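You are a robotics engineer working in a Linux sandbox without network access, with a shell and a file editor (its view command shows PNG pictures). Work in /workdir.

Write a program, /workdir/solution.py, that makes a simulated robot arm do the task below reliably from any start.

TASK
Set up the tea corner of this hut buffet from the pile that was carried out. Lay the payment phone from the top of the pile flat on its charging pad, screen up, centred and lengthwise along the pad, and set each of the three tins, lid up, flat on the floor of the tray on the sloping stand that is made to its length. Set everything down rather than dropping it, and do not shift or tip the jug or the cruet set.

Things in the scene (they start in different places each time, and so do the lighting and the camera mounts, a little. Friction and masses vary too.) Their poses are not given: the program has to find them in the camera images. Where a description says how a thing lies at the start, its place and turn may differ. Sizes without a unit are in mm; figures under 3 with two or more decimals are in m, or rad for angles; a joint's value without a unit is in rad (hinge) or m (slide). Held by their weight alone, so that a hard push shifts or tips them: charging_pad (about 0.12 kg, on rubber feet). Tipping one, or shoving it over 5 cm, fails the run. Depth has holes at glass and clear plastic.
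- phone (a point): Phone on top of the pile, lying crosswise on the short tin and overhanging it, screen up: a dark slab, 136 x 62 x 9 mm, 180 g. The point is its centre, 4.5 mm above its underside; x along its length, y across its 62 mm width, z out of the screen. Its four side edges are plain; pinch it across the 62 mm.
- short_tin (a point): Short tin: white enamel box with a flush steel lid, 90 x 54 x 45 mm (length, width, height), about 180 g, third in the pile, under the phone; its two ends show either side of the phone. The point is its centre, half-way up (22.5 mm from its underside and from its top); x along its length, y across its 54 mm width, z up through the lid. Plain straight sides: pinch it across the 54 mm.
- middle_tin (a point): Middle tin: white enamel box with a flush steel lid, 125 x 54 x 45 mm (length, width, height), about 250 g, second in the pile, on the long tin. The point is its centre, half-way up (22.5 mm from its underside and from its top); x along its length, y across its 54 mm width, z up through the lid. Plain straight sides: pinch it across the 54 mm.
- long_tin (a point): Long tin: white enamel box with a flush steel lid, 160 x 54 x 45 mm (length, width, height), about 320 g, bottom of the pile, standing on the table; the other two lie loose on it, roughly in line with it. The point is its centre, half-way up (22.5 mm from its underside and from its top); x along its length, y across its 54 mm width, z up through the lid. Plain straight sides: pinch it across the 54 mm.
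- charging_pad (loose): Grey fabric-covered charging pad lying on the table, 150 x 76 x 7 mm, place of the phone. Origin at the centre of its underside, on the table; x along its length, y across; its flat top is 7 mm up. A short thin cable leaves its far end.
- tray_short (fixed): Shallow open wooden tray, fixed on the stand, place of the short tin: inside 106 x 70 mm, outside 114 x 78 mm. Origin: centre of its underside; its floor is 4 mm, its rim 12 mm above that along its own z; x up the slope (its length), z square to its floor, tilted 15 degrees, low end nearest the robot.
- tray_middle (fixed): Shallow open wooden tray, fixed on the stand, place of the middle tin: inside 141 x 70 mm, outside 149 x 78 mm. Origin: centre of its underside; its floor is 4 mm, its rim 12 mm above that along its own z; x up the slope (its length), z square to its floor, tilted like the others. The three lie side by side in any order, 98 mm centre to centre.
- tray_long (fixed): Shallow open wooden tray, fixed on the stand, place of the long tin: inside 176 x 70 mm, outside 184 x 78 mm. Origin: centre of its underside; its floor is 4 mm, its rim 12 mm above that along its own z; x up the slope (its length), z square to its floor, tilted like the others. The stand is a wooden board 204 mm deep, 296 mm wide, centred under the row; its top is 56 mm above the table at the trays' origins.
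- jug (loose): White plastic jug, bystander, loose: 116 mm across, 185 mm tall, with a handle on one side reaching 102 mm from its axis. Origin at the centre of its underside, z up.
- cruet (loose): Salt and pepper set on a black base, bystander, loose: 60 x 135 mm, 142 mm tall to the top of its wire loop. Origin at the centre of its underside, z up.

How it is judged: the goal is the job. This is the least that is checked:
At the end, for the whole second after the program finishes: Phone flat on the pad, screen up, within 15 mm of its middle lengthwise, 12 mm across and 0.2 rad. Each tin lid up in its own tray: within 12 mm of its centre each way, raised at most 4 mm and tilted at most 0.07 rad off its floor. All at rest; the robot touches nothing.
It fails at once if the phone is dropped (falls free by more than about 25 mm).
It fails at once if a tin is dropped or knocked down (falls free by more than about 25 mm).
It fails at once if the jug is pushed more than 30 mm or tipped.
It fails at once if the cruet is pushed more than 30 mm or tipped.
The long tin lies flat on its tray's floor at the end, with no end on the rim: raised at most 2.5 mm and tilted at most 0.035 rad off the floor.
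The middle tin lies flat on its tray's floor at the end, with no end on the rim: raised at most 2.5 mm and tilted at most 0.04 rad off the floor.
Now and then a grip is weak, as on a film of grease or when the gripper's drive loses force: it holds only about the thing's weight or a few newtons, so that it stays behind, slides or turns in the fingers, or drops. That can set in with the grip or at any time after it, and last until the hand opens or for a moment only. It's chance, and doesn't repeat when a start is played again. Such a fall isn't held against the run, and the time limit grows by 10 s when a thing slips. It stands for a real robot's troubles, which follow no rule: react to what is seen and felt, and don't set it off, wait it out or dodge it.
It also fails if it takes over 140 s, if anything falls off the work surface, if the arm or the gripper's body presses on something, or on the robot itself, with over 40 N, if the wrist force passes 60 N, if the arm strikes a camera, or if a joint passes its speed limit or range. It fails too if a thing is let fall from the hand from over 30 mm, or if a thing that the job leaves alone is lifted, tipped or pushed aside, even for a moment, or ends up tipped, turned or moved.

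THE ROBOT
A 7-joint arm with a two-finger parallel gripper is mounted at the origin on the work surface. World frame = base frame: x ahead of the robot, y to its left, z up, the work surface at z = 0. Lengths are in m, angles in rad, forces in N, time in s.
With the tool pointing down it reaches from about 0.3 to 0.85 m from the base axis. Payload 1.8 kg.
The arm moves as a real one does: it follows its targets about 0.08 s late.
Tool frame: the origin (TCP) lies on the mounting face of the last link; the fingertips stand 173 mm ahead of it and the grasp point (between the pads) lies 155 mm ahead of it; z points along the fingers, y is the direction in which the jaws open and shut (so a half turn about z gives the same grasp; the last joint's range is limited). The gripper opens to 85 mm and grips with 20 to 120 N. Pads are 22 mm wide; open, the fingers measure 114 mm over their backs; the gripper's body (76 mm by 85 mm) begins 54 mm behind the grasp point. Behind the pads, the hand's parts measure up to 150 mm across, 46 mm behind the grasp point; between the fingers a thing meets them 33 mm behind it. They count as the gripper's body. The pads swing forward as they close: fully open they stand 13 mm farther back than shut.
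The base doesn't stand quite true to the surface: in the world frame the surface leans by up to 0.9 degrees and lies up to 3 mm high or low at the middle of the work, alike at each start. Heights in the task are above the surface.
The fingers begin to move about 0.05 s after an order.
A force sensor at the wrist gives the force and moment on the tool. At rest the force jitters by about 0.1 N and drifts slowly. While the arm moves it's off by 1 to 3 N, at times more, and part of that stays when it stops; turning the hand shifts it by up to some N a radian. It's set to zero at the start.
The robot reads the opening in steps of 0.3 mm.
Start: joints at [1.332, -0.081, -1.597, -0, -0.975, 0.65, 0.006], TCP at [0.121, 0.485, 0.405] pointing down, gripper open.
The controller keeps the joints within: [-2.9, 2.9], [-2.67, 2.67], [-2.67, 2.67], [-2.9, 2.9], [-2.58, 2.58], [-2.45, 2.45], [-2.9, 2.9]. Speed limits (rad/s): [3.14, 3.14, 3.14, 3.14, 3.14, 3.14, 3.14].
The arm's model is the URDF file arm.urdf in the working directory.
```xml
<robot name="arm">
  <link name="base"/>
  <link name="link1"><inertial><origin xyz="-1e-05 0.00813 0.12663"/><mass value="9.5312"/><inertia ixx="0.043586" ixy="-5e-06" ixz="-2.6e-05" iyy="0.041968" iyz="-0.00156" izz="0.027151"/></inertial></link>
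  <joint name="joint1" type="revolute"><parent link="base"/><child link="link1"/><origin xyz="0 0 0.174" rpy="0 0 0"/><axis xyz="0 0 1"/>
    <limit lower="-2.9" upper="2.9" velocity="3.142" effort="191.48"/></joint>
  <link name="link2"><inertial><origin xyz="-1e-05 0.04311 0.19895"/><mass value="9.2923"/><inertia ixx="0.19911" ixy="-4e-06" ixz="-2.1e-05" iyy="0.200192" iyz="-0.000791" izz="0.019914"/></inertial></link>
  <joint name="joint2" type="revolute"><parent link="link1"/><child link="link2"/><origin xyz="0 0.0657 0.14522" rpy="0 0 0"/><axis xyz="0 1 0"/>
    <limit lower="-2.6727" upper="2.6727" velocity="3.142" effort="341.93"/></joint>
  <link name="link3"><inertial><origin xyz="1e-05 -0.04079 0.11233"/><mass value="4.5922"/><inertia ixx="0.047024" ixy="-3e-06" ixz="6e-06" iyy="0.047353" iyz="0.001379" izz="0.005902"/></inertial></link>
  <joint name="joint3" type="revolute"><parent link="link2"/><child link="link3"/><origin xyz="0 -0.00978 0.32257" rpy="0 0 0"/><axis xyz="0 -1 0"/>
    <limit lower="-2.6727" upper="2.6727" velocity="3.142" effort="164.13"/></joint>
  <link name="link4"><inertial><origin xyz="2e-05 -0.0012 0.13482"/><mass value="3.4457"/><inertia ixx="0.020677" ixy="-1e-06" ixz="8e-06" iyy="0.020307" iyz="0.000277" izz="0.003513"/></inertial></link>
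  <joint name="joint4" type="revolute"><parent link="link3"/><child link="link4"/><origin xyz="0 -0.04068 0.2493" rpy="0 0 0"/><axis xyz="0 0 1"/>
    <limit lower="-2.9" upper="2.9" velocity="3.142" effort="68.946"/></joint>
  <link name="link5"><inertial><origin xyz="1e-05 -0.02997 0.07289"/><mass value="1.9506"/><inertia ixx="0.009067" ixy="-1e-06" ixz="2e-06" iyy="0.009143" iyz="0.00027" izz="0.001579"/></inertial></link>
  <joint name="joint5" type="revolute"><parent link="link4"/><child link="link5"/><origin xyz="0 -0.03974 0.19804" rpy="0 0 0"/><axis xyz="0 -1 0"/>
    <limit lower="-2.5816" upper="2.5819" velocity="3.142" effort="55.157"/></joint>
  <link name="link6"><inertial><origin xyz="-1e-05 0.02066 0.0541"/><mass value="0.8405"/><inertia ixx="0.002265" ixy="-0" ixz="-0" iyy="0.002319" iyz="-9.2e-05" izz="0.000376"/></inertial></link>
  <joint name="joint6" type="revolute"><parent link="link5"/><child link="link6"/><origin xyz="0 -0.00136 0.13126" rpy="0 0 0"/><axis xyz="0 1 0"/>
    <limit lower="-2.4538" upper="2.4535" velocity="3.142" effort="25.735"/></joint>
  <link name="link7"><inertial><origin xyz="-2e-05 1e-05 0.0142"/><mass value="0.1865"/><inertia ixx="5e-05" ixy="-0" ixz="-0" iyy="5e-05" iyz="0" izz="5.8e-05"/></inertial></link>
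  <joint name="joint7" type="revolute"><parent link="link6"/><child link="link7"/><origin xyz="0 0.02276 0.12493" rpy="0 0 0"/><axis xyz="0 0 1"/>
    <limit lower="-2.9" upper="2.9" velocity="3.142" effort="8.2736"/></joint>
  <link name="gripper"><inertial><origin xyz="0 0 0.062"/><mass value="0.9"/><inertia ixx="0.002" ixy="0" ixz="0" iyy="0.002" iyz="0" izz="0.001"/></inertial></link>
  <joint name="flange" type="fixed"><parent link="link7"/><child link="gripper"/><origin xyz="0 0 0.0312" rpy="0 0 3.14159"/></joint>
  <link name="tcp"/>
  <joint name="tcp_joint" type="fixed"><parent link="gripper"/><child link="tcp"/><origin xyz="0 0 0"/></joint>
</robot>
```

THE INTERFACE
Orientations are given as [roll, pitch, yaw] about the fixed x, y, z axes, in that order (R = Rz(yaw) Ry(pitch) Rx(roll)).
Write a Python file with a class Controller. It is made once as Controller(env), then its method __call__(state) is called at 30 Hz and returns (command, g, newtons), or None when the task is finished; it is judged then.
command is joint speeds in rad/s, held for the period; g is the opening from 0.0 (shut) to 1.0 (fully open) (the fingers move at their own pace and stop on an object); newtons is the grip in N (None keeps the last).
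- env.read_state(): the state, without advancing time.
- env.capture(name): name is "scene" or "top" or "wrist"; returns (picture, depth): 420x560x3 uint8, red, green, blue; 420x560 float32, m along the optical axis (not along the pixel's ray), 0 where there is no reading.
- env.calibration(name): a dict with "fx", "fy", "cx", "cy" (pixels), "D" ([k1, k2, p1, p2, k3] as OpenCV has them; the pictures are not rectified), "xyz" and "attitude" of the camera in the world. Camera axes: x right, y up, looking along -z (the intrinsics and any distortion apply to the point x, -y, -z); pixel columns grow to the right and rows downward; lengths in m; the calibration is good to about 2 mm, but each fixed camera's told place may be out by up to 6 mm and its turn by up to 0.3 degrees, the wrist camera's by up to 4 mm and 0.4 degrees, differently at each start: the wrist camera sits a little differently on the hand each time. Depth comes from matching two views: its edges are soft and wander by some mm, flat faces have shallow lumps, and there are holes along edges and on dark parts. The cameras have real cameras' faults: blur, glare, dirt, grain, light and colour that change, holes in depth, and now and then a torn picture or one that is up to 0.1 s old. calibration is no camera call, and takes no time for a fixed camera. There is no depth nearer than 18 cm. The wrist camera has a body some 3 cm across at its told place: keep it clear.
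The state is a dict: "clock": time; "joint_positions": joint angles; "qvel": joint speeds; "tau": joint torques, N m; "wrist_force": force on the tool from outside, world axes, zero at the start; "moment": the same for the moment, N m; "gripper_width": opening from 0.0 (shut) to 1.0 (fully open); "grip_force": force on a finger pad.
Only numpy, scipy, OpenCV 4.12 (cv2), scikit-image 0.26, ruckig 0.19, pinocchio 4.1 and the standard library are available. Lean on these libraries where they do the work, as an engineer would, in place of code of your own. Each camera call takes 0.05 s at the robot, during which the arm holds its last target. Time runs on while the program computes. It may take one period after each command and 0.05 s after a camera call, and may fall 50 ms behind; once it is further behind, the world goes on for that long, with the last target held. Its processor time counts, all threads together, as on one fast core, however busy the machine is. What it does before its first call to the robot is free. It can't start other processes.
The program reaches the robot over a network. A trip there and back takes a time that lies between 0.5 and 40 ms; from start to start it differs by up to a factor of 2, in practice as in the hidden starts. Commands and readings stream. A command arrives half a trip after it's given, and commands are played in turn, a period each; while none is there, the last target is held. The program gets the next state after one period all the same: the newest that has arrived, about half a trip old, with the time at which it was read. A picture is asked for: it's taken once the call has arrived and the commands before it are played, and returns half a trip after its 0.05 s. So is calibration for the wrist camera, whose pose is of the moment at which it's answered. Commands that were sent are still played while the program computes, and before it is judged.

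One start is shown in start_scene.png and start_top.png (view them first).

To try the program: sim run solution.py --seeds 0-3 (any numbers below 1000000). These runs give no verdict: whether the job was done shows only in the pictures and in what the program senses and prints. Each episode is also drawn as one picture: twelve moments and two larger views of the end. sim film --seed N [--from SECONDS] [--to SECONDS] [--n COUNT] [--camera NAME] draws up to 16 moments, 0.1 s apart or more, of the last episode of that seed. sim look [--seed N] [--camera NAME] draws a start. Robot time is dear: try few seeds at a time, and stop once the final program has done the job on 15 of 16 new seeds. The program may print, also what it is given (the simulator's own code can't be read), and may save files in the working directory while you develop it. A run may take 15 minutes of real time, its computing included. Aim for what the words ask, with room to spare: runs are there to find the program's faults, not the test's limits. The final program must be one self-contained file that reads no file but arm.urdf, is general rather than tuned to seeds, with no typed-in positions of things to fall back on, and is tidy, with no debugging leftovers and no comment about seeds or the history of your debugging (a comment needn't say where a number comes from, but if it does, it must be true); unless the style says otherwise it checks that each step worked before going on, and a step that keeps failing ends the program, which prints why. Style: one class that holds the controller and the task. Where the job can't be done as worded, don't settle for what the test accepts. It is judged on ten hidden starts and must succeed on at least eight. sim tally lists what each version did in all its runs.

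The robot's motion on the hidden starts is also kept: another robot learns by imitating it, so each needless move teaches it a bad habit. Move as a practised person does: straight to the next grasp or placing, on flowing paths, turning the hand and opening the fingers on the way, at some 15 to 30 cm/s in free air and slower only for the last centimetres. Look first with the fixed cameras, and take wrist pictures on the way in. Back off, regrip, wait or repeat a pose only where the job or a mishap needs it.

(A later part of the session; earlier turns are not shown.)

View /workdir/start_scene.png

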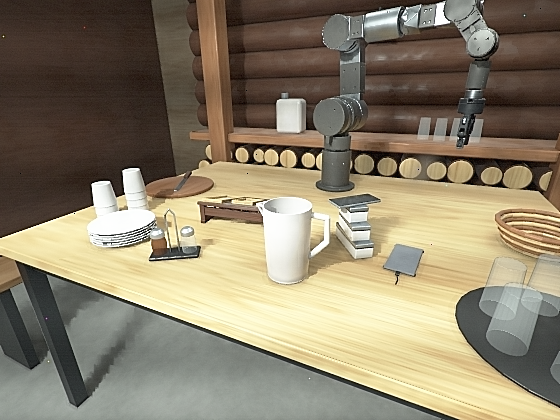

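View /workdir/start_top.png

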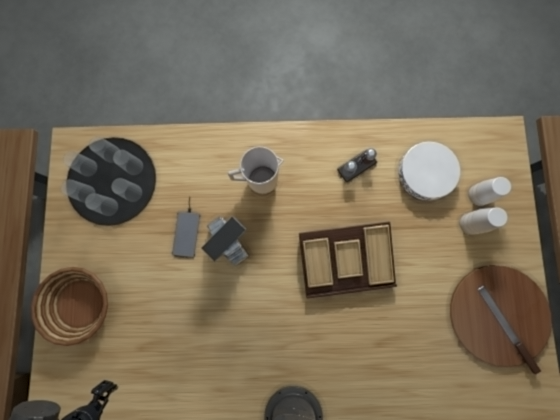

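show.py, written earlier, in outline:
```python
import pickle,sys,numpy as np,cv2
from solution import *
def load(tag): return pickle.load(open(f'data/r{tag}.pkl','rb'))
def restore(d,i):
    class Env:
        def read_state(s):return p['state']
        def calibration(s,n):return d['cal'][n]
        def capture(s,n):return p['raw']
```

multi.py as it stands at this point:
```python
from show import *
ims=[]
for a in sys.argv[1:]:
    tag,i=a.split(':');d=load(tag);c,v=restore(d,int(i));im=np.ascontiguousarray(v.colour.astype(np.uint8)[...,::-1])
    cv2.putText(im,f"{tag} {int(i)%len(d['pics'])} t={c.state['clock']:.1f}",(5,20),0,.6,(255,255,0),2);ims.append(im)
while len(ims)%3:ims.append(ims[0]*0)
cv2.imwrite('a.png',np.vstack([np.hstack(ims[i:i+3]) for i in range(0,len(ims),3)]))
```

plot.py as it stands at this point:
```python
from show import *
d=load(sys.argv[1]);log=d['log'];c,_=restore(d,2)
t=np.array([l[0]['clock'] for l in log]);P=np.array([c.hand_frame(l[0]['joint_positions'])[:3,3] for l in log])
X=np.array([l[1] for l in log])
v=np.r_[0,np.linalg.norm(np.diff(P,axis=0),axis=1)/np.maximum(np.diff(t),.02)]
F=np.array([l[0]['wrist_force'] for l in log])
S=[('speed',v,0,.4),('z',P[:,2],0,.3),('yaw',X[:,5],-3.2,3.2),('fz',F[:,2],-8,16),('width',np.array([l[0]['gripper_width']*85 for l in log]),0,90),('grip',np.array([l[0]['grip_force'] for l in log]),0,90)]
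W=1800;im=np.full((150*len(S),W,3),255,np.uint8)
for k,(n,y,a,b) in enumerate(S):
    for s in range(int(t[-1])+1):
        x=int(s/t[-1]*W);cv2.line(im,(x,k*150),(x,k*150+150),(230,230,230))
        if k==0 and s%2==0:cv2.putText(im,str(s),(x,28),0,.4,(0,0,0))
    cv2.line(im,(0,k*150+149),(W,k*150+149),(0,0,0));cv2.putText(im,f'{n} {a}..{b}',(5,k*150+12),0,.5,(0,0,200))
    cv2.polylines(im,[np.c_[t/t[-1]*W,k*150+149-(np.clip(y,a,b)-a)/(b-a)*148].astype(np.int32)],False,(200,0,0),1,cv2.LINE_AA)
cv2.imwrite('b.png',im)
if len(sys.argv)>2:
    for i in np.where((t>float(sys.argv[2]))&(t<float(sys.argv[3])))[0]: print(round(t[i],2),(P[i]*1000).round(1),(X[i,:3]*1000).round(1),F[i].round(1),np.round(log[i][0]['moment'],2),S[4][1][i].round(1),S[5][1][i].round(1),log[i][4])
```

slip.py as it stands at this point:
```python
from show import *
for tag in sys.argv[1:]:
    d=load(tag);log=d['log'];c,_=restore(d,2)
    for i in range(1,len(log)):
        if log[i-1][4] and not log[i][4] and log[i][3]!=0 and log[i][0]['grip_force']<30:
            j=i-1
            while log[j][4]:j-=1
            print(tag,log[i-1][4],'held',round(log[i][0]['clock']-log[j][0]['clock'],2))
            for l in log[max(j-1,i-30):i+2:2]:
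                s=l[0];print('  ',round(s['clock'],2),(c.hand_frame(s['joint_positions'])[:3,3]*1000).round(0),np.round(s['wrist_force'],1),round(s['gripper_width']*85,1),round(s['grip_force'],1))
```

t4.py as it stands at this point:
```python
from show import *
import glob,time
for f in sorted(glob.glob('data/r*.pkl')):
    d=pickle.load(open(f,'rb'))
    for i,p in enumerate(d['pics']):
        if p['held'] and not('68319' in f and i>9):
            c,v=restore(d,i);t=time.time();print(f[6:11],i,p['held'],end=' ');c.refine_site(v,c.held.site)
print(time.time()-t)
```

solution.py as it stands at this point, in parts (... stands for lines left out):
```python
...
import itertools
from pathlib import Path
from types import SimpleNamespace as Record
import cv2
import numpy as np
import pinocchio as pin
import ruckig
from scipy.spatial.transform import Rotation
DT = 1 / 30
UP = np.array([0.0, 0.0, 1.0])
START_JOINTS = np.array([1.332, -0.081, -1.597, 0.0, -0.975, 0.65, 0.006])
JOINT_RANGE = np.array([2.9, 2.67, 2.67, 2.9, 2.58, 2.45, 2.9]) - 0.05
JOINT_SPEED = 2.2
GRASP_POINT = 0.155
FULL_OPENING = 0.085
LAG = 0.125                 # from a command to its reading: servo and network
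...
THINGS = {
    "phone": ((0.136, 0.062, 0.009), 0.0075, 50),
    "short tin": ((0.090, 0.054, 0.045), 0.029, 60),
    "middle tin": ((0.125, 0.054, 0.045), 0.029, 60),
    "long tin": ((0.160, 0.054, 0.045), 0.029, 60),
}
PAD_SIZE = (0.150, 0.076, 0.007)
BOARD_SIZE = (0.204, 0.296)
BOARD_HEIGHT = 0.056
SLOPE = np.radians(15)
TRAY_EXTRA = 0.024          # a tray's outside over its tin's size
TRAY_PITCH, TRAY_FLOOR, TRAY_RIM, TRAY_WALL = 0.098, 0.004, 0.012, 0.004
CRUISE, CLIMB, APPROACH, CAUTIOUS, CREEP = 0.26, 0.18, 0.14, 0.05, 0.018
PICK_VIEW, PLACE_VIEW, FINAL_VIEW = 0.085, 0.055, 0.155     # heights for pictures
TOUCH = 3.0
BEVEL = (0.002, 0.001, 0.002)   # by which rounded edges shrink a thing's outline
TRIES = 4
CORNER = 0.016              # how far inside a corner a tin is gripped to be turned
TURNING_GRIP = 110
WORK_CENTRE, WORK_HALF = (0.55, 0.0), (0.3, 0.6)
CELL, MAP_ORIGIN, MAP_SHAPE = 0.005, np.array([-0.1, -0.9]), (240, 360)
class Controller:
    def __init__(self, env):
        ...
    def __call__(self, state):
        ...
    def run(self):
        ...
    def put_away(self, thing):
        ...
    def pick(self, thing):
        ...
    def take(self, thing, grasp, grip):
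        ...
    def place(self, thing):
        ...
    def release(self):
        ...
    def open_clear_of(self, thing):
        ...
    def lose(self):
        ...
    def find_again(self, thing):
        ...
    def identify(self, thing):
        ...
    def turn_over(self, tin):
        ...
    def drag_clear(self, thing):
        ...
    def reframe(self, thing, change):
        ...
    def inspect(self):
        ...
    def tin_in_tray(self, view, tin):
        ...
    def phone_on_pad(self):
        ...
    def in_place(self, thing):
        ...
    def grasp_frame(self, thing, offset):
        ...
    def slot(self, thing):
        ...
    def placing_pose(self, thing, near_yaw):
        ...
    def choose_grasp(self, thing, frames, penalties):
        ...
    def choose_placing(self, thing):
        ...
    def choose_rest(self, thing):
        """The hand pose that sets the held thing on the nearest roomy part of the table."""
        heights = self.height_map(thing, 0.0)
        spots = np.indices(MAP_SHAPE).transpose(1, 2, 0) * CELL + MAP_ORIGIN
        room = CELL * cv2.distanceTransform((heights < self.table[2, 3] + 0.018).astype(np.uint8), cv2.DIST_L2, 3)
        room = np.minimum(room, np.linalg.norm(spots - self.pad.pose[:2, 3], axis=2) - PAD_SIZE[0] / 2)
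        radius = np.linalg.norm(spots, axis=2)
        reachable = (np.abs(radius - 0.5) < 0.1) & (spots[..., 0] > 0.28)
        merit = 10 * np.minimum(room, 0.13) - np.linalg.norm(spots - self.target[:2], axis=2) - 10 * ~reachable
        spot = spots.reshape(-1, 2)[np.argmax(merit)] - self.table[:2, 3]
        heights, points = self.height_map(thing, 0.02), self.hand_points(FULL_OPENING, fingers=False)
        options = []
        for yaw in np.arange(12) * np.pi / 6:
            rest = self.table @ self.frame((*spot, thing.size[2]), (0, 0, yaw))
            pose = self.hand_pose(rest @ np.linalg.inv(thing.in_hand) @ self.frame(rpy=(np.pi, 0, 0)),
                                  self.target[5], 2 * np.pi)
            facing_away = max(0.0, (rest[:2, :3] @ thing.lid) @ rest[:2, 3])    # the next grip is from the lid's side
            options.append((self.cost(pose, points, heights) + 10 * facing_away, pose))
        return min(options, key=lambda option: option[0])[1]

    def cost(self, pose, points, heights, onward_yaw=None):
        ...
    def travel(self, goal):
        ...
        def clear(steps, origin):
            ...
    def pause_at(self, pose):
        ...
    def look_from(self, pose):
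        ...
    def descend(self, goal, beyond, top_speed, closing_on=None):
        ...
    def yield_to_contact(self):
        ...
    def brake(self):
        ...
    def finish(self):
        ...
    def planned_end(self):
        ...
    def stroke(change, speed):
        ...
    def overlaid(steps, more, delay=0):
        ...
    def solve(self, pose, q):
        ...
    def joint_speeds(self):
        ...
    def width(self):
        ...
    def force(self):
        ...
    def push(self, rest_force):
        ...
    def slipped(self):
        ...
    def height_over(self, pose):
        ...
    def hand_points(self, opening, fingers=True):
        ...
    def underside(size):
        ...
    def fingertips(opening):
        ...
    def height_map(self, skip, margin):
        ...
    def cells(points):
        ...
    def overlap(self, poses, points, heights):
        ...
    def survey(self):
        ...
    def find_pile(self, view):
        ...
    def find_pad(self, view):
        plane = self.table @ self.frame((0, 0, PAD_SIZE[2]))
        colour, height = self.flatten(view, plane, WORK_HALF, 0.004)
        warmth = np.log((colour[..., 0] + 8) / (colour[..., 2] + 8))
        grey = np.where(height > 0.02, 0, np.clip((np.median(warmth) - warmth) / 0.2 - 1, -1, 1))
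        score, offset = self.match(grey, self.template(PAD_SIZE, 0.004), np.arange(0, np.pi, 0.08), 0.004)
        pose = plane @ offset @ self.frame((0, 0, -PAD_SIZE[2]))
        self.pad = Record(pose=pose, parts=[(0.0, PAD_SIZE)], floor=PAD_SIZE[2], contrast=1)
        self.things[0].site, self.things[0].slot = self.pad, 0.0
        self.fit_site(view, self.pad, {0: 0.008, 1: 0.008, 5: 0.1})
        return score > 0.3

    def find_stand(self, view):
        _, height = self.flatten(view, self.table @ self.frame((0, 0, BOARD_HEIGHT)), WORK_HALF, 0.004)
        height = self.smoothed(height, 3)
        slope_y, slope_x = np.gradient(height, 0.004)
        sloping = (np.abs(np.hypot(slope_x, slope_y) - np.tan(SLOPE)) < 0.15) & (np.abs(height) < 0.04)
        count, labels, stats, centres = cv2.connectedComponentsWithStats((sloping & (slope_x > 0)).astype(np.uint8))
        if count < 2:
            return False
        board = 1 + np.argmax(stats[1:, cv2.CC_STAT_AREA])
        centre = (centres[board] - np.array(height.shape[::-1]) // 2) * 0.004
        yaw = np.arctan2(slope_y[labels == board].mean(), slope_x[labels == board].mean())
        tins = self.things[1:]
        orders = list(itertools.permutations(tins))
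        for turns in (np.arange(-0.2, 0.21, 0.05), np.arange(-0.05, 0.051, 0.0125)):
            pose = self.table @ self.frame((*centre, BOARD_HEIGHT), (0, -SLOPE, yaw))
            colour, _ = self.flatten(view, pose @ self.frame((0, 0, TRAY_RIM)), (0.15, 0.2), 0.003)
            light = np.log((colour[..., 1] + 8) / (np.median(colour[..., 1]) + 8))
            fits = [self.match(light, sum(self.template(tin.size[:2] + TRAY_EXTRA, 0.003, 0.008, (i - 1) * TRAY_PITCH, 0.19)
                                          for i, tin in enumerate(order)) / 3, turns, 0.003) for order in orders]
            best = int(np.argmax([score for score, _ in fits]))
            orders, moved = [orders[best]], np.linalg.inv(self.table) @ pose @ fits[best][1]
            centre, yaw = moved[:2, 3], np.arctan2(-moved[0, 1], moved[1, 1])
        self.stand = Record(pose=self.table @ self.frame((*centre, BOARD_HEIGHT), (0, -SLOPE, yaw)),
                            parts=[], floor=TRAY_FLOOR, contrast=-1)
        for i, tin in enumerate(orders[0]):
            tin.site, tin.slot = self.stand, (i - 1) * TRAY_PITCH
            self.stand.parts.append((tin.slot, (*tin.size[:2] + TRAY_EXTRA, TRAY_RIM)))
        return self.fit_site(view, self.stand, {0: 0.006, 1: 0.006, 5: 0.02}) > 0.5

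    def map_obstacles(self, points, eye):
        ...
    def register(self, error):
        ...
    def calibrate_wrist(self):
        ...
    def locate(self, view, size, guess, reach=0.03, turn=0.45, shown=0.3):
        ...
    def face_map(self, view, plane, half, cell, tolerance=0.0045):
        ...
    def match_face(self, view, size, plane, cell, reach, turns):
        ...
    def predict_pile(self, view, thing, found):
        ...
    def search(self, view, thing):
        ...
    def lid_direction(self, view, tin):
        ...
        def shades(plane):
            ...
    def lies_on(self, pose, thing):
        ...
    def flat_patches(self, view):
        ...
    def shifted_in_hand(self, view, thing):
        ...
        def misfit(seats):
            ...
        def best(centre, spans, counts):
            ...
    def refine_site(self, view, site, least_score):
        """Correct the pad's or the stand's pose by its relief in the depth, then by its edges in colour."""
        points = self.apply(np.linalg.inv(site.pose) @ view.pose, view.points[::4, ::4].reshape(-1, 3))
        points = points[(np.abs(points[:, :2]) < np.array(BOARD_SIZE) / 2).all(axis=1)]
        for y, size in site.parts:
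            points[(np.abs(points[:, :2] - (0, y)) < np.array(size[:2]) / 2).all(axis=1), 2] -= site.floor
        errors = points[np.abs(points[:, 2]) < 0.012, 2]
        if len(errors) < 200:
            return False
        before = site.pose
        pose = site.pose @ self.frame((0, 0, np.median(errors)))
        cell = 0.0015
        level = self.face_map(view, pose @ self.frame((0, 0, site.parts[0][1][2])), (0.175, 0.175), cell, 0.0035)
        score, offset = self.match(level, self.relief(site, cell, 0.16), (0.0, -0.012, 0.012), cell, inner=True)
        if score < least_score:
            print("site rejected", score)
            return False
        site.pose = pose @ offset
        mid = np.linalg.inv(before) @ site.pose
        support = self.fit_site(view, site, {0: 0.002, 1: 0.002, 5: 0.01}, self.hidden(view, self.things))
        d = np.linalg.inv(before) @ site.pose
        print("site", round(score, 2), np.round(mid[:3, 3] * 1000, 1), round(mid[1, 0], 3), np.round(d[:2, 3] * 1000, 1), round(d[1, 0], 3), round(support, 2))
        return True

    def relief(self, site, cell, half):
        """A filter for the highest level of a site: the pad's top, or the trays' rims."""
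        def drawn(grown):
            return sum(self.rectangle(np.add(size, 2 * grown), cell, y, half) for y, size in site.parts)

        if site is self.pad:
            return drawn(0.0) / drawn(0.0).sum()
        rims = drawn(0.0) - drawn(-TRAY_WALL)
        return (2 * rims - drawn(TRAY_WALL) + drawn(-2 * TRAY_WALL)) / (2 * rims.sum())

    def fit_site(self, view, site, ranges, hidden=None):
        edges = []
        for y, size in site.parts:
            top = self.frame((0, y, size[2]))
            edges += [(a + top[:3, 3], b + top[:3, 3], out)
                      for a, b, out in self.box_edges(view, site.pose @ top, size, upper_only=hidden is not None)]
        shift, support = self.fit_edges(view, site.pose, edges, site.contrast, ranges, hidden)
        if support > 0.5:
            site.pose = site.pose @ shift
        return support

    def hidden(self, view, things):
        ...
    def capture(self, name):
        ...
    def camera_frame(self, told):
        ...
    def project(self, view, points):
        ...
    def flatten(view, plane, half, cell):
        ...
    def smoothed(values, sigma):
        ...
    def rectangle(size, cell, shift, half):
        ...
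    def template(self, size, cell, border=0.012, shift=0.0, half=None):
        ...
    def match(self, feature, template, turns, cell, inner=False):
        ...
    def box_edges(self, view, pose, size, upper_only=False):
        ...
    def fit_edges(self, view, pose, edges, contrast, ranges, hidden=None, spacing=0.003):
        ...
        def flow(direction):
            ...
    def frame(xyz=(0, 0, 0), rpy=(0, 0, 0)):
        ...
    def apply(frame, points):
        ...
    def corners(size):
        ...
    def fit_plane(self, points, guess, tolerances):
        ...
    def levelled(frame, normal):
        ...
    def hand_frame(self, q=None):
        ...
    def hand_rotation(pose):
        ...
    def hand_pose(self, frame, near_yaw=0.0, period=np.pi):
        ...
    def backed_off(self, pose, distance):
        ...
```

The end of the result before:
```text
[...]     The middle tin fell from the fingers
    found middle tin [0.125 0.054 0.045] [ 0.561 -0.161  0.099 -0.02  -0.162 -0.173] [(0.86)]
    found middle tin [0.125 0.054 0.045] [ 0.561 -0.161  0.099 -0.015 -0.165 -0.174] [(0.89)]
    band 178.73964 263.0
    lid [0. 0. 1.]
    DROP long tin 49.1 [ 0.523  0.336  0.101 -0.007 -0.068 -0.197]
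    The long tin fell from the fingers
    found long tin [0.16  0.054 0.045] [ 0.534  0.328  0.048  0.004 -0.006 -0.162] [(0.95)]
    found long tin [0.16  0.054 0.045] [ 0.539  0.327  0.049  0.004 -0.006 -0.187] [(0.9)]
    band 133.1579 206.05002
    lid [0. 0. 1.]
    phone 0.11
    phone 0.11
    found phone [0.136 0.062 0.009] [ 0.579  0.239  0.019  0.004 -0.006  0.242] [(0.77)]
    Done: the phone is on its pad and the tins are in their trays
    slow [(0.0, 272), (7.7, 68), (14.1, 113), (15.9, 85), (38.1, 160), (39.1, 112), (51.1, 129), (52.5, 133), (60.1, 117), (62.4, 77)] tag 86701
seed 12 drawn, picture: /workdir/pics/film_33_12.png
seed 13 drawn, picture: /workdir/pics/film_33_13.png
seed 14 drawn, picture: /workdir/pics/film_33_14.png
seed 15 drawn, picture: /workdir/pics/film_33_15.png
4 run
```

```bash
cd /workdir; python - <<'E'
from show import *
for tag in ('81081','86356'):
    d=load(tag);print([(i,round(p['state']['clock'],1)) for i,p in enumerate(d['pics'])])
E
```

View /workdir/pics/film_33_13.png

```text
[(0, 0.1), (1, 0.2), (2, 2.9), (3, 6.8), (4, 8.4), (5, 11.8), (6, 15.1), (7, 18.7), (8, 20.0), (9, 34.4), (10, 35.6), (11, 51.5), (12, 55.1), (13, 59.5), (14, 64.3), (15, 65.7), (16, 66.9), (17, 70.8), (18, 75.3), (19, 80.8), (20, 82.2), (21, 83.6), (22, 88.7), (23, 90.0), (24, 98.7), (25, 100.8), (26, 109.5), (27, 113.1), (28, 116.0), (29, 116.1), (30, 116.2), (31, 116.3), (32, 118.2)]
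[(0, 0.1), (1, 0.2), (2, 2.9), (3, 7.5), (4, 9.1), (5, 13.8), (6, 15.1), (7, 16.2), (8, 19.0), (9, 23.3), (10, 27.4), (11, 28.8), (12, 32.8), (13, 34.1), (14, 40.4), (15, 41.6), (16, 62.0), (17, 64.2), (18, 73.1), (19, 74.4), (20, 92.6), (21, 94.7)]
```

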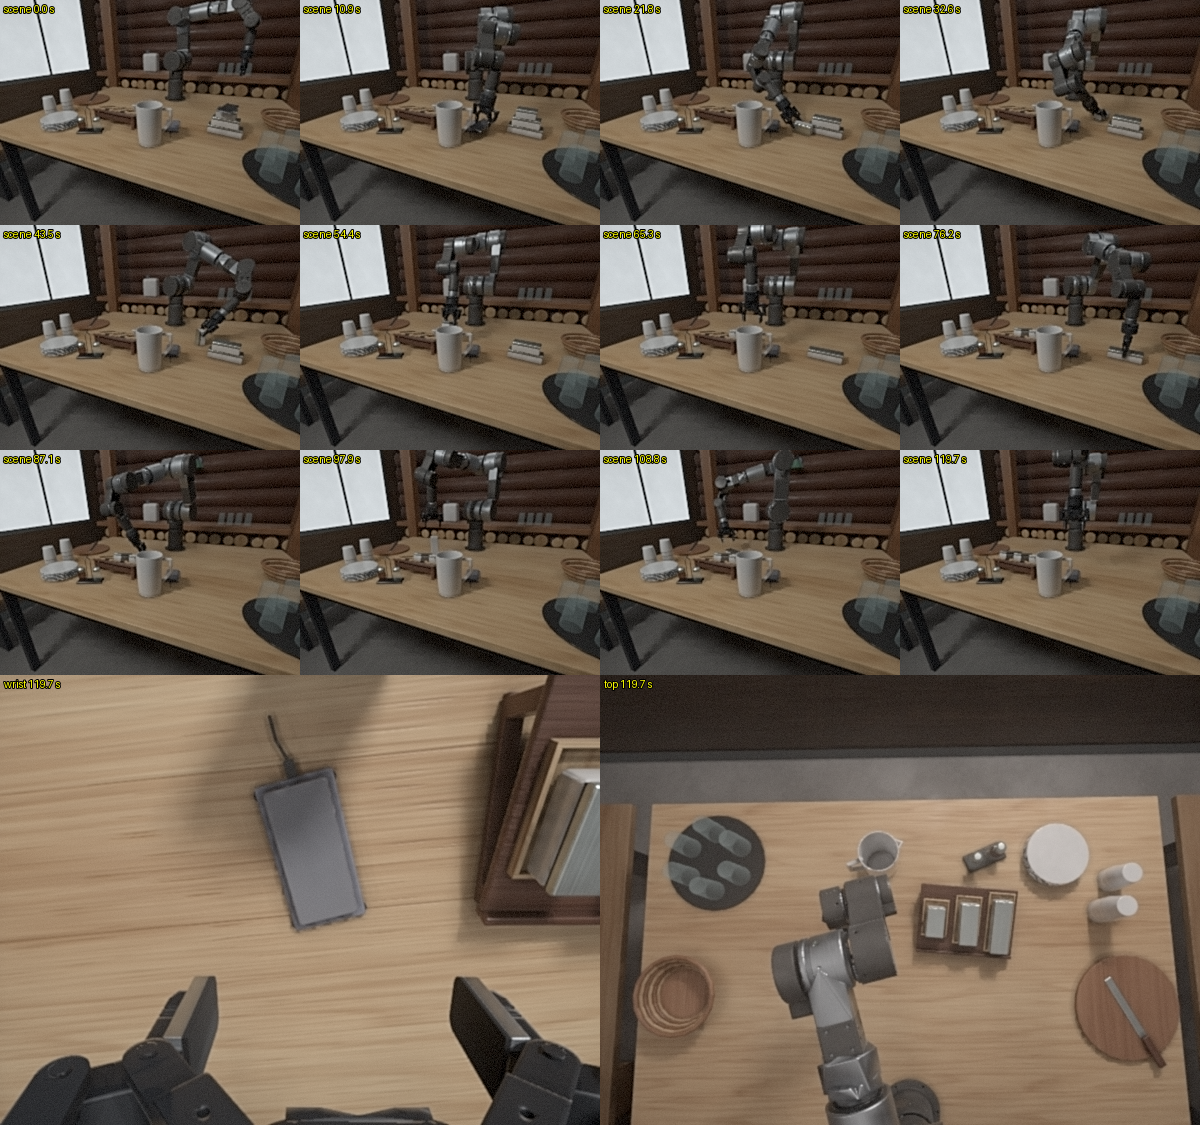

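```bash
cd /workdir; python multi.py 81081:2 81081:3 81081:5 81081:32 65472:2 65472:-1 81081:10 81081:20 81081:21 86356:15 86356:17 86356:19
```

View /workdir/a.png

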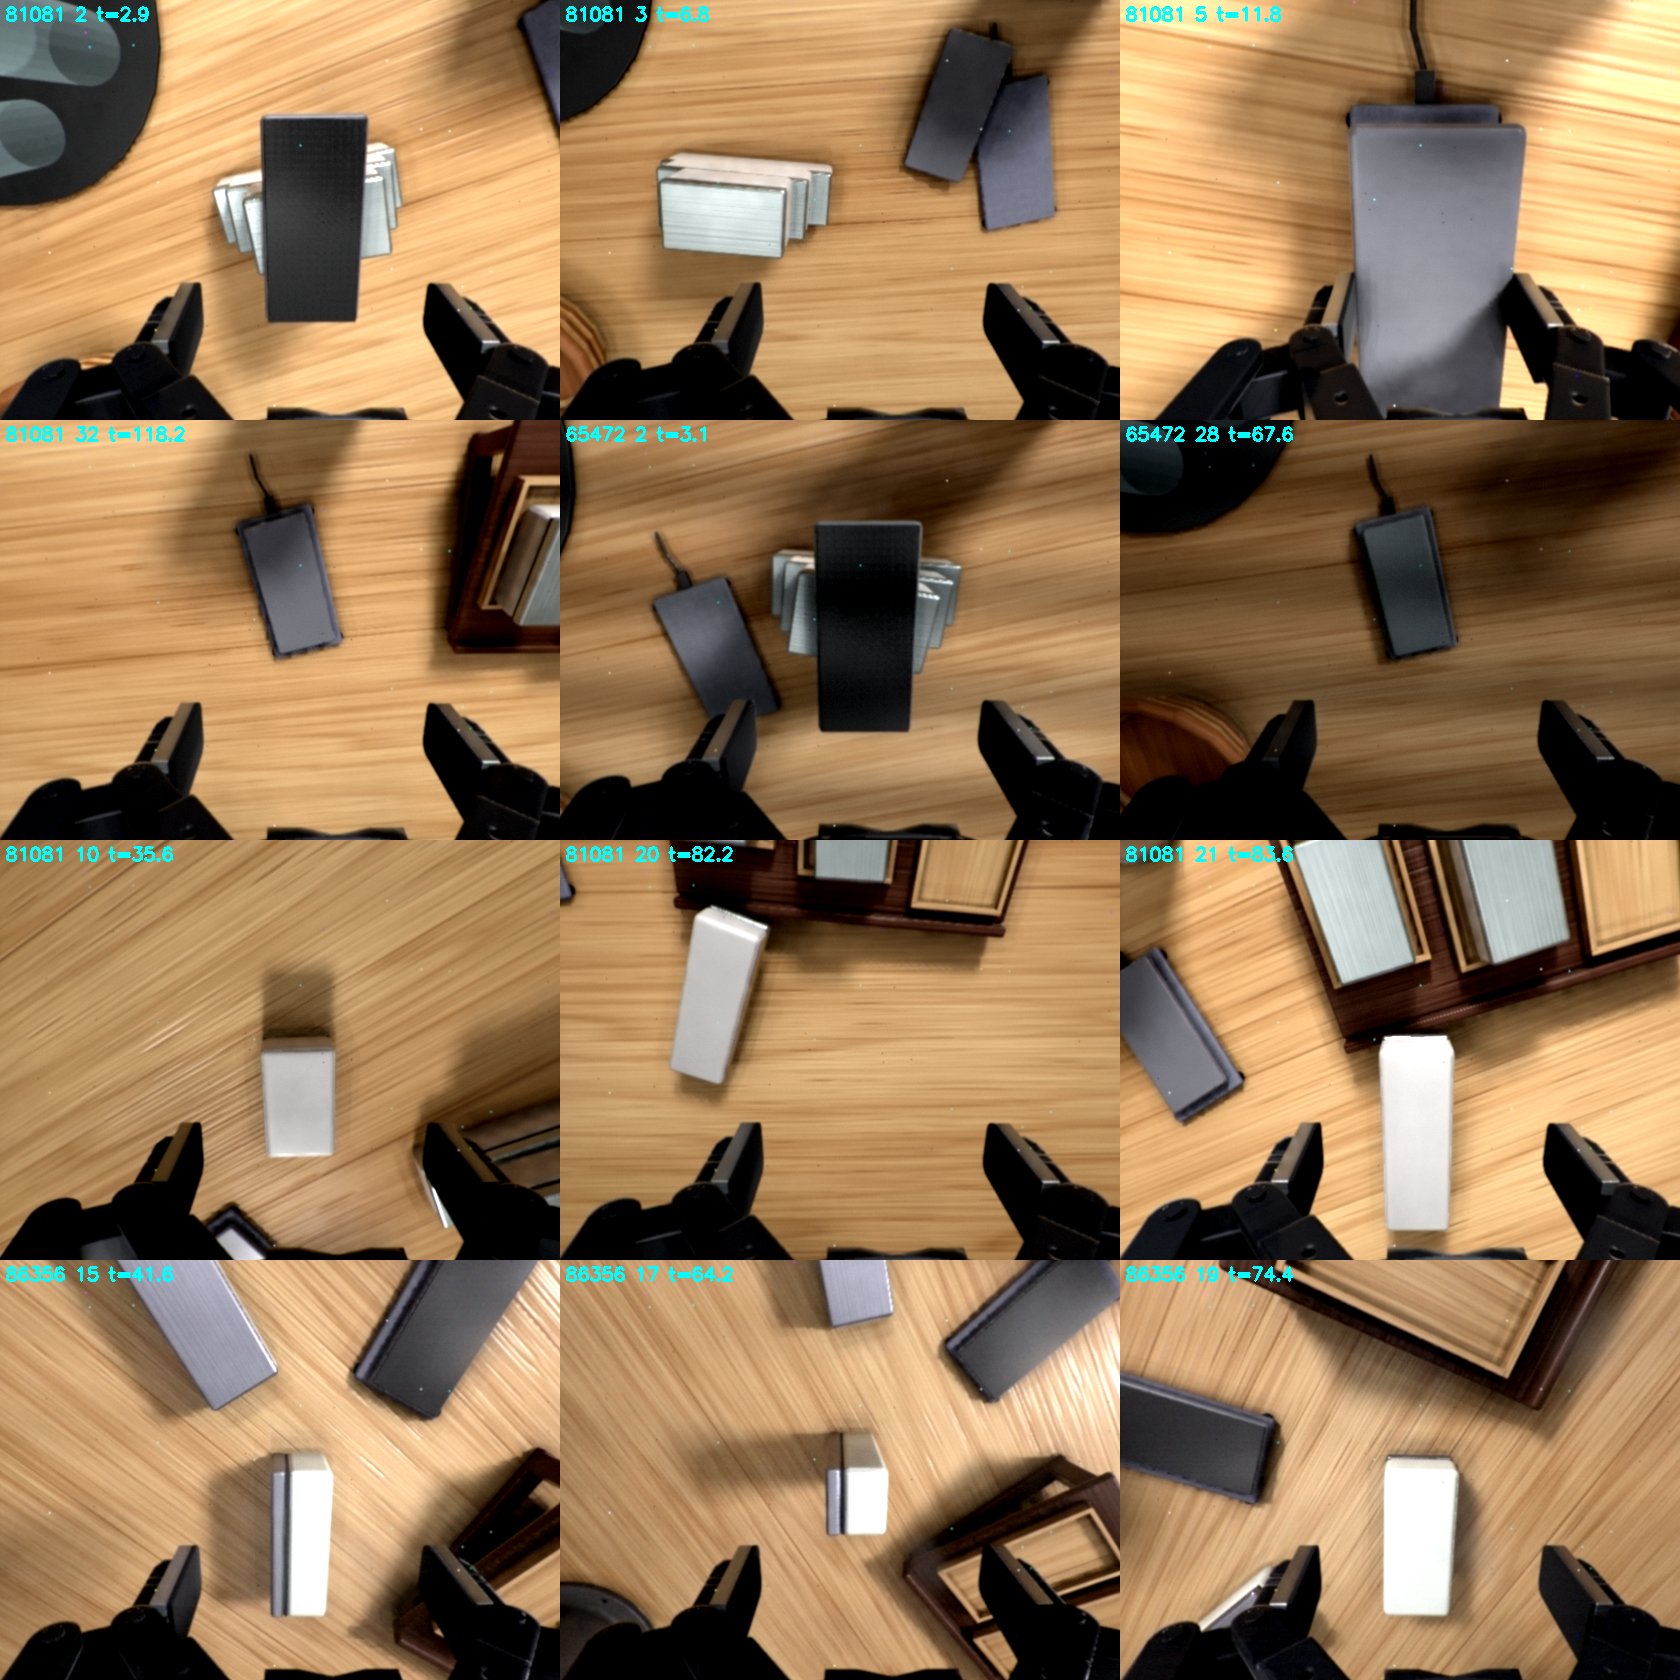

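```bash
cd /workdir; cat > t8.py <<'E'
from show import *
np.set_printoptions(precision=3,suppress=True,linewidth=150)
d=load('86356');c,v=restore(d,17);t=c.things[2];k=d['pics'][17]['tick'];c.target=d['log'][k][1].copy();c.q=d['log'][k][2].copy()
c.search(v,t);t.lid=c.lid_direction(v,t)
co=c.cost
def spy(pose,points,heights,on=None):
    q=c.q
    for sh in np.linspace(.2,1,5):q=c.solve(c.target+sh*(pose-c.target),q)
    r=co(pose,points,heights,on);print(pose,q,round(r,1),c.overlap(pose[None],points,heights));return r
c.cost=spy
g=c.turn_over(t);next(g)
E
python t8.py; python plot.py 86356 57.2 60.5 | awk 'NR%3==0'
```

```text
found middle tin [0.054 0.045 0.125] [ 0.399  0.051  0.124  0.002 -0.009  1.081] [np.float64(0.84)]
band 92.914375 262.97473
The middle tin stands on its end; turning it
[ 0.393  0.054  0.108 -0.369 -0.701 -3.634] [ 0.968 -0.926 -2.749 -0.826 -0.89   0.42   4.823] 2711.7 [-0.089]
[ 0.393  0.054  0.108 -0.369 -0.701 -0.492] [ 0.995 -0.82  -2.692 -0.829 -1.013  0.284  1.736] 376.2 [-0.089]
[ 0.393  0.054  0.108 -0.369 -0.701  2.649] [ 1.019 -0.723 -2.643 -0.835 -1.127  0.154 -1.354] 327.1 [-0.089]
[ 0.405  0.048  0.108  0.37   0.685 -3.629] [-0.139  0.48  -1.423  0.269 -1.029  0.942  3.5  ] 958.7 [-0.089]
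[ 0.405  0.048  0.108  0.37   0.685 -0.487] [-0.139  0.48  -1.424  0.27  -1.029  0.942  0.358] 2.3 [-0.089]
[0.405 0.048 0.108 0.37  0.685 2.654] [-0.139  0.48  -1.424  0.27  -1.029  0.941 -2.783] 238.0 [-0.089]
57.29 [367.8  96.2  36.9] [362.8 114.1  59.1] [-0.5 -1.  -5.6] [ 0.92  0.66 -0.11] 51.9 120.6 middle tin
57.39 [363.4 108.5  51.6] [359.7 121.4  74.2] [ 0.   0.7 -3.2] [0.92 0.56 0.  ] 51.9 120.6 middle tin
57.49 [359.9 120.1  66.6] [360.6 123.4  89. ] [-0.1  1.7 -2.8] [0.87 0.5  0.03] 51.9 120.4 middle tin
57.59 [357.7 124.9  82.5] [366.6 118.2 100.4] [-0.7  0.9 -2.6] [ 0.84  0.53 -0.02] 51.9 120.3 middle tin
57.69 [361.7 122.6  96.3] [375.3 108.7 108.2] [ 0.1  1.1 -3. ] [0.82 0.43 0.01] 51.9 120.3 middle tin
57.79 [369.7 113.9 106.4] [384.4  98.5 115.2] [-0.8 -0.1 -1.6] [0.65 0.26 0.03] 51.9 120.3 middle tin
57.89 [378.1 102.9 113.3] [393.6  88.3 122.2] [-1.  -0.  -3.4] [ 0.5   0.22 -0.03] 51.9 120.3 middle tin
57.99 [388.4  93.2 122.1] [402.7  78.1 129.2] [ 0.2 -0.2 -2.2] [0.43 0.01 0.03] 51.9 120.3 middle tin
58.09 [397.   82.5 129.2] [411.9  68.  136.2] [-0.8  0.6 -2.9] [ 0.28 -0.04  0.  ] 51.9 120.3 middle tin
58.19 [406.2  72.3 135.8] [421.   57.8 143.2] [ 0.4  0.  -2.8] [ 0.19 -0.18  0.01] 51.9 120.3 middle tin
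58.29 [415.9  62.1 142.4] [430.1  47.6 150.2] [-0.7  1.  -2.5] [ 0.06 -0.31  0.01] 51.9 120.3 middle tin
58.39 [425.1  52.  148.9] [439.3  37.4 157.2] [-0.6  1.2 -2.4] [-0.06 -0.42  0.02] 51.9 120.3 middle tin
58.49 [434.6  41.8 155.4] [448.1  27.6 163.9] [-0.9  0.6 -3.1] [-0.17 -0.54  0.01] 51.9 120.3 middle tin
58.59 [444.   31.6 161.3] [454.9  20.  169.2] [-0.1  0.4 -2.9] [-0.29 -0.65  0.02] 51.9 120.3 middle tin
58.69 [452.   22.2 164.9] [458.9  15.5 172.2] [ 0.7  0.  -1.6] [-0.44 -0.78  0.03] 51.9 120.3 middle tin
58.79 [456.7  16.3 167.1] [460.3  14.  173.3] [ 0.3 -0.3 -2.7] [-0.48 -0.82  0.03] 51.9 120.3 middle tin
58.89 [458.8  14.1 168.7] [460.4  13.9 173.3] [ 0.1  0.2 -3.1] [-0.53 -0.86  0.02] 51.9 120.3 middle tin
58.99 [459.2  15.  171.8] [459.8  14.3 172.6] [-0.9  0.7 -2.2] [-0.46 -0.75  0.01] 51.9 120.3 middle tin
59.09 [459.5  15.4 172.1] [455.7  16.7 167.8] [-0.1  0.5 -3. ] [-0.48 -0.87 -0.01] 51.9 120.3 middle tin
59.19 [458.6  15.8 170.9] [447.6  21.4 158.3] [ 0.4  0.6 -1.2] [-0.47 -0.8   0.  ] 51.9 120.3 middle tin
59.29 [452.8  18.2 163.4] [438.5  26.7 147.6] [ 0.3  0.3 -2.3] [-0.49 -0.81 -0.  ] 51.9 120.3 middle tin
59.39 [442.3  22.9 152.3] [432.2  30.4 140.1] [-0.6  0.4 -3.6] [-0.5  -0.79  0.02] 51.9 120.3 middle tin
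59.49 [434.1  27.5 143.4] [429.7  31.9 137.2] [-1.   1.2 -3.7] [-0.49 -0.79  0.02] 51.9 120.3 middle tin
59.59 [430.2  30.1 138.9] [426.7  33.7 133.7] [-0.9  1.  -2.6] [-0.48 -0.79  0.01] 51.9 120.3 middle tin
59.69 [428.5  31.9 136. ] [423.7  35.4 130.1] [ 0.   0.  -2.4] [-0.49 -0.82  0.01] 51.9 120.3 middle tin
59.79 [424.8  34.3 132.1] [420.6  37.2 126.5] [-0.3  0.9 -2.6] [-0.47 -0.8   0.  ] 51.9 120.3 middle tin
59.89 [421.3  36.4 128.2] [417.6  39.  123. ] [-0.4  0.7 -2.3] [-0.48 -0.81  0.01] 51.9 120.3 middle tin
59.99 [417.9  38.4 124.7] [414.6  40.7 119.4] [-1.   0.8 -2.7] [-0.49 -0.81  0.01] 51.9 120.3 middle tin
60.09 [414.7  40.3 121.2] [411.7  42.4 116. ] [-0.8  0.8 -2.8] [-0.49 -0.81  0.01] 51.9 120.3 middle tin
60.19 [411.4  42.1 117.7] [409.7  43.6 113.6] [-0.5  0.5 -2.8] [-0.48 -0.82  0.01] 51.9 120.3 middle tin
60.29 [408.4  43.6 117.3] [411.2  42.7 115.4] [ 1.2 -0.1  7.9] [-0.35 -0.08  0.07] 51.9 121.6 None
60.39 [408.9  43.6 115.5] [411.2  42.7 115.4] [-0.1  0.5 -0.8] [-0.32 -0.53  0.01] 63.7 0.0 None
60.49 [409.7  43.6 116.1] [412.6  41.9 117.1] [-0.   1.2  0.6] [-0.28 -0.48  0.01] 69.9 0.0 None
```

```bash
cd /workdir; python slip.py 81081 | tail -18; cat > t9.py <<'E'
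from show import *
d=load(sys.argv[1])
for i,p in enumerate(d['pics']):
    if p['name']=='wrist' and i>2:
        c,v=restore(d,i);print(i,round(p['state']['clock'],1),p['held'],c.hand_pose(c.stand.pose).round(4),end=' ')
        if c.held: c.shifted_in_hand(v,c.held);c.refine_site(v,c.held.site,.03)
        else: c.refine_site(v,c.stand,.2)
E
python t9.py 65472; python show.py 65472 16 17 18 19 20 21
```

View /workdir/a.png

```text
   78.9 [ 529. -102.  172.] [-0.6  1.4 -4. ] 52.9 68.8
   78.97 [ 528. -118.  174.] [ 0.6  1.7 -4.9] 52.9 68.7
   79.03 [ 529. -135.  180.] [1.1 0.7 0.7] 56.8 0.0
   79.1 [ 529. -153.  186.] [ 0.8  2.7 -0.2] 56.8 0.0
   79.17 [ 529. -170.  189.] [ 0.8  2.7 -0.8] 53.2 0.0
   79.23 [ 528. -186.  192.] [ 0.3  2.3 -0.9] 43.7 0.0
81081 long tin held 0.6
   86.29 [456. -81.  63.] [ 4.   0.7 -0.7] 59.1 0.0
   86.36 [455. -80.  63.] [2.9 2.3 2. ] 52.2 115.2
   86.42 [455. -80.  63.] [3.9 0.4 3.6] 52.2 115.9
   86.49 [455. -80.  63.] [3.7 1.1 3.4] 52.2 116.0
   86.56 [455. -80.  63.] [3.5 2.6 2.9] 52.2 112.7
   86.62 [456. -80.  64.] [ 3.   1.6 -4. ] 53.5 23.5
   86.69 [459. -82.  69.] [ 2.   1.2 -3. ] 53.5 17.4
   86.76 [467. -84.  80.] [ 3.5  1.7 -1.4] 53.5 12.2
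   86.83 [473. -86.  89.] [ 4.3  1.8 -0.7] 53.5 7.9
   86.89 [476. -88.  95.] [ 4.4  1.8 -0.5] 51.3 15.5
   86.96 [476. -90.  98.] [5.1 2.  0.1] 41.8 0.0
3 6.9 None [ 0.5678 -0.2677  0.0542 -0.0248 -0.2705 -0.1292] 4 8.3 None [ 0.5678 -0.2677  0.0542 -0.0248 -0.2705 -0.1292] 5 11.9 phone [ 0.5678 -0.2677  0.0542 -0.0248 -0.2705 -0.1292] in hand 0.73 0.72 [ -1.   0. -20.]
site 0.08 [ 1.5 -1.5 -0.9] 0.0 [ 1.5 -1.5] 0.0 0.41
6 15.2 None [ 0.5678 -0.2677  0.0542 -0.0248 -0.2705 -0.1292] 7 20.5 None [ 0.5678 -0.2677  0.0542 -0.0248 -0.2705 -0.1292] site 0.85 [-1.5  1.5  3. ] -0.0 [-2.8  1.4] -0.004 1.0
8 21.8 None [ 0.5645 -0.2658  0.0563 -0.0248 -0.2705 -0.1336] site 0.83 [ 1.5 -1.5  1.5] -0.0 [ 1.9 -1.3] 0.003 1.0
9 22.9 None [ 0.5645 -0.2658  0.0563 -0.0248 -0.2705 -0.1336] site 0.77 [ 1.5 -1.5  1. ] -0.0 [ 1.3 -1.6] 0.0 1.0
10 25.1 short tin [ 0.5645 -0.2658  0.0563 -0.0248 -0.2705 -0.1336] in hand 0.58 0.57 [-1.  -1.3 20. ]
site 0.45 [ 0.  -1.5  0.3] -0.0 [ 1.6 -1. ] 0.001 0.93
11 29.2 None [ 0.5658 -0.267   0.057  -0.0248 -0.2705 -0.1327] 12 34.3 None [ 0.5658 -0.267   0.057  -0.0248 -0.2705 -0.1327] site 0.65 [-1.5  1.5 -0.9] -0.0 [-2.5  1.2] -0.001 0.76
13 35.3 None [ 0.5639 -0.2656  0.0555 -0.0248 -0.2705 -0.1332] site 0.59 [ 1.5 -0.   0.1] 0.0 [ 0.7 -0.4] -0.002 0.96
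14 36.5 None [ 0.5639 -0.2656  0.0555 -0.0248 -0.2705 -0.1332] site 0.32 [-0.   0.   0.2] 0.0 [ 0.5 -1.2] -0.002 1.0
15 39.5 middle tin [ 0.5639 -0.2656  0.0555 -0.0248 -0.2705 -0.1332] in hand 0.65 0.64 [  0.   -2.7 -20. ]
site 0.19 [ 0.  -1.5  0.1] 0.0 [ 2.4 -1.7] 0.004 1.0
16 43.3 None [ 0.5659 -0.2676  0.0562 -0.0248 -0.2705 -0.1288] 17 48.1 None [ 0.5659 -0.2676  0.0562 -0.0248 -0.2705 -0.1288] site 0.59 [-1.5  1.5  0.2] -0.0 [-0.3  1.6] -0.008 0.74
18 49.6 None [ 0.5657 -0.266   0.0564 -0.0248 -0.2705 -0.1363] site rejected 0.10546875
19 50.8 None [ 0.5657 -0.266   0.0564 -0.0248 -0.2705 -0.1363] site rejected 0.013511157594621181
20 53.8 long tin [ 0.5657 -0.266   0.0564 -0.0248 -0.2705 -0.1363] in hand 0.68 0.82 [ 1. -4. 40.]
site 0.12 [  0.  -15.    1.4] 0.0 [  1.5 -13.6] -0.005 0.8
21 56.3 None [ 0.565  -0.2796  0.0579 -0.0248 -0.2705 -0.1414] site 0.44 [-1.5 13.5 -0.3] 0.012 [-1.5 13.3] 0.012 1.0
22 57.6 None [ 0.5655 -0.2662  0.0575 -0.0248 -0.2705 -0.1298] site 0.38 [ 0.  -1.5  0. ] 0.0 [ 0.5 -1.2] -0.006 0.91
23 61.2 long tin [ 0.5655 -0.2662  0.0575 -0.0248 -0.2705 -0.1298] in hand 0.54 0.64 [  1.   -1.3 -40. ]
site 0.13 [ 0.  -3.   0.3] 0.0 [ 1.4 -1. ] -0.01 1.0
24 64.0 None [ 0.5666 -0.2673  0.0581 -0.0248 -0.2705 -0.1398] site 0.48 [-1.5  1.5 -0.7] 0.0 [-1.   0.6] 0.006 1.0
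26 64.2 None [ 0.5659 -0.2666  0.0572 -0.0248 -0.2705 -0.1337] site 0.53 [0.  0.  0.3] -0.0 [ 0.2 -0.1] 0.001 1.0
28 67.6 None [ 0.566  -0.2667  0.0576 -0.0248 -0.2705 -0.1331]
```

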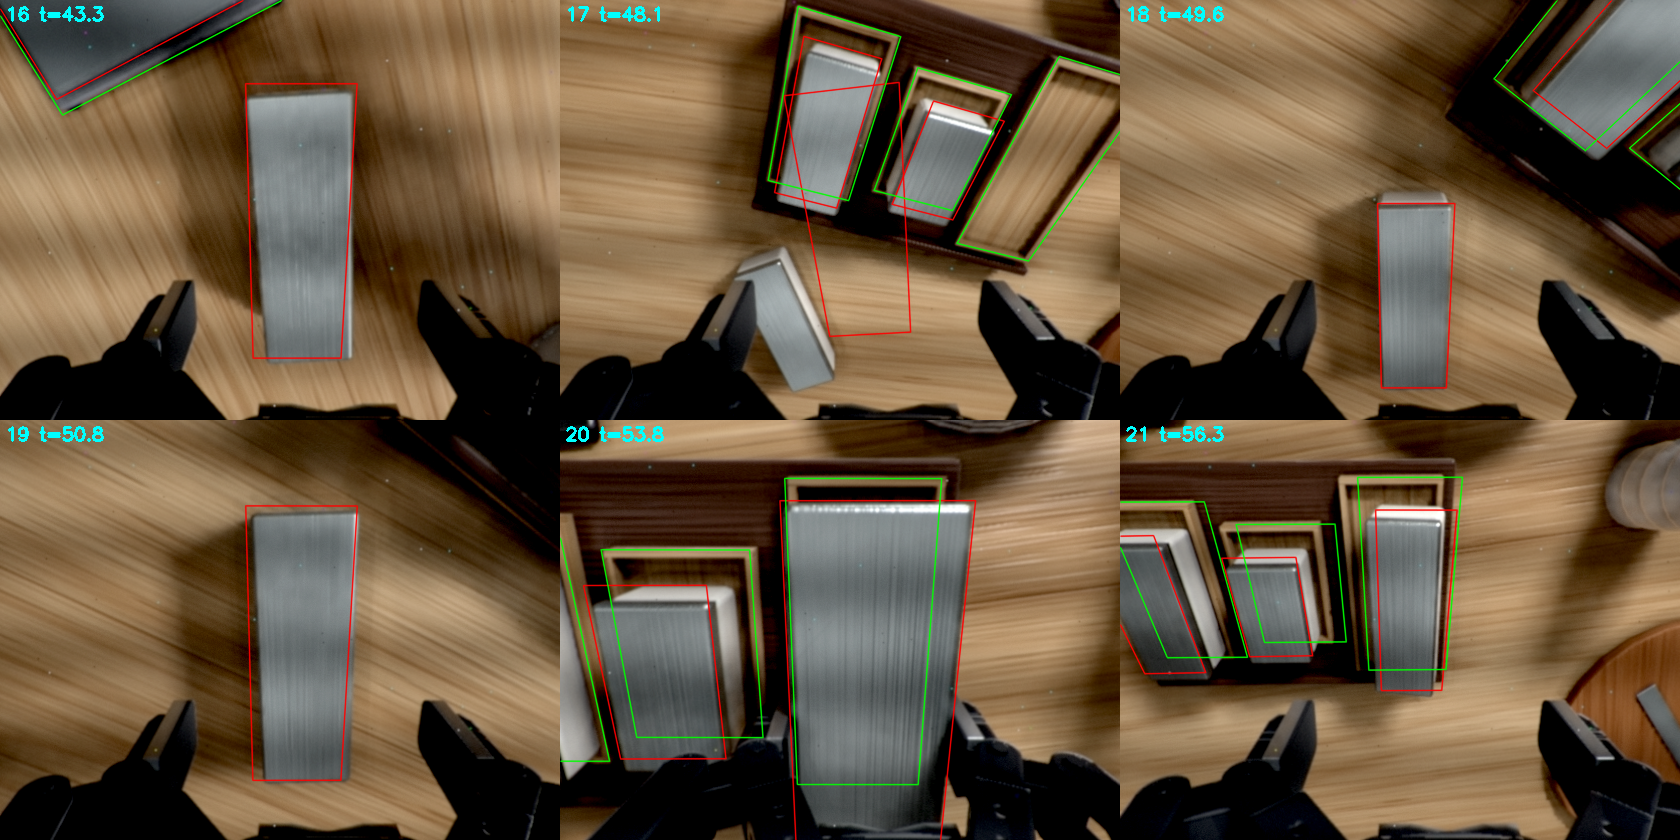

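```bash
cd /workdir; python - <<'E'
exec(open('ed.py').read())
between("        if site is self.pad:\n            return drawn","    def fit_site",'''        top = drawn(0.0) if site is self.pad else drawn(0.0) - drawn(-TRAY_WALL)
        return top / top.sum()

''')
rep("(0.175, 0.175), cell, 0.0035)","[0.16 + site.doubt] * 2, cell, 0.0035)")
rep("        site.pose = pose @ offset\n        mid","        site.pose = pose @ offset\n        if site is self.stand and score > 0.2:\n            site.doubt = 0.0045\n        mid")
rep("floor=PAD_SIZE[2], contrast=1)","floor=PAD_SIZE[2], contrast=1, doubt=0.012)")
rep("floor=TRAY_FLOOR, contrast=-1)","floor=TRAY_FLOOR, contrast=-1, doubt=0.015)")
rep("            facing_away = max(0.0, (rest[:2, :3] @ thing.lid) @ rest[:2, 3])    # the next grip is from the lid's side\n","            # The next grip leans towards the lid, and a lean towards the base folds the elbow.\n            inward = max(0.0, -(rest[:2, :3] @ thing.lid) @ rest[:2, 3])\n")
rep("10 * facing_away","30 * inward")
rep("np.abs(radius - 0.5) < 0.1","np.abs(radius - 0.52) < 0.1")
save()
E
cat > t4.py <<'E'
from show import *
import glob,io,contextlib
np.set_printoptions(precision=1,suppress=True)
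rng=np.random.default_rng(1);E=[]
for f in sorted(glob.glob('data/r*.pkl')):
    d=pickle.load(open(f,'rb'))
    for i,p in enumerate(d['pics']):
        if p['held'] and p['held']!='phone':
            res=[]
            for doubt,k in ((.0045,0),(.015,0),(.015,1),(.015,1)):
                c,v=restore(d,i);s=c.stand;s.doubt=doubt;b=s.pose
                s.pose=b@c.frame(k*rng.uniform(-1,1,3)*(.008,.008,.004))
                o=io.StringIO()
                with contextlib.redirect_stdout(o):c.refine_site(v,s,.03)
                res.append((np.linalg.inv(b@c.frame((0,c.held.slot,0)))@s.pose@c.frame((0,c.held.slot,0)))[:2,3]*1000)
                if not k:sc=o.getvalue().split()
            res=np.array(res);E.append(np.ptp(res[1:],axis=0).max())
            if E[-1]>2 or abs(res[0]-res[1]).max()>1.5 or float(sc[1].replace('rejected','0'))<.13:print(f[6:11],i,p['held'],sc[1],sc[-1],*res)
print(len(E),np.percentile(E,[50,90,100]))
E
python t4.py
```

```text
65472 20 long tin 0.12 0.96 [ 1.  -0.9] [ 1.  -0.9] [1.1 4.8] [ 1.1 -1.1]
65472 23 long tin 0.12 0.57 [0.4 5. ] [0.4 5. ] [0.3 0.3] [0.3 0.5]
71823 9 long tin 0.1 1.0 [ 0.4 -1.7] [ 0.4 -1.7] [ 0.4 -1.8] [ 0.4 -1.8]
73727 9 long tin 0.12 1.0 [-0.8  1.1] [-0.8  1.1] [-0.8  1.2] [-0.8  1.2]
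49 [0.1 0.2 5.9]
```

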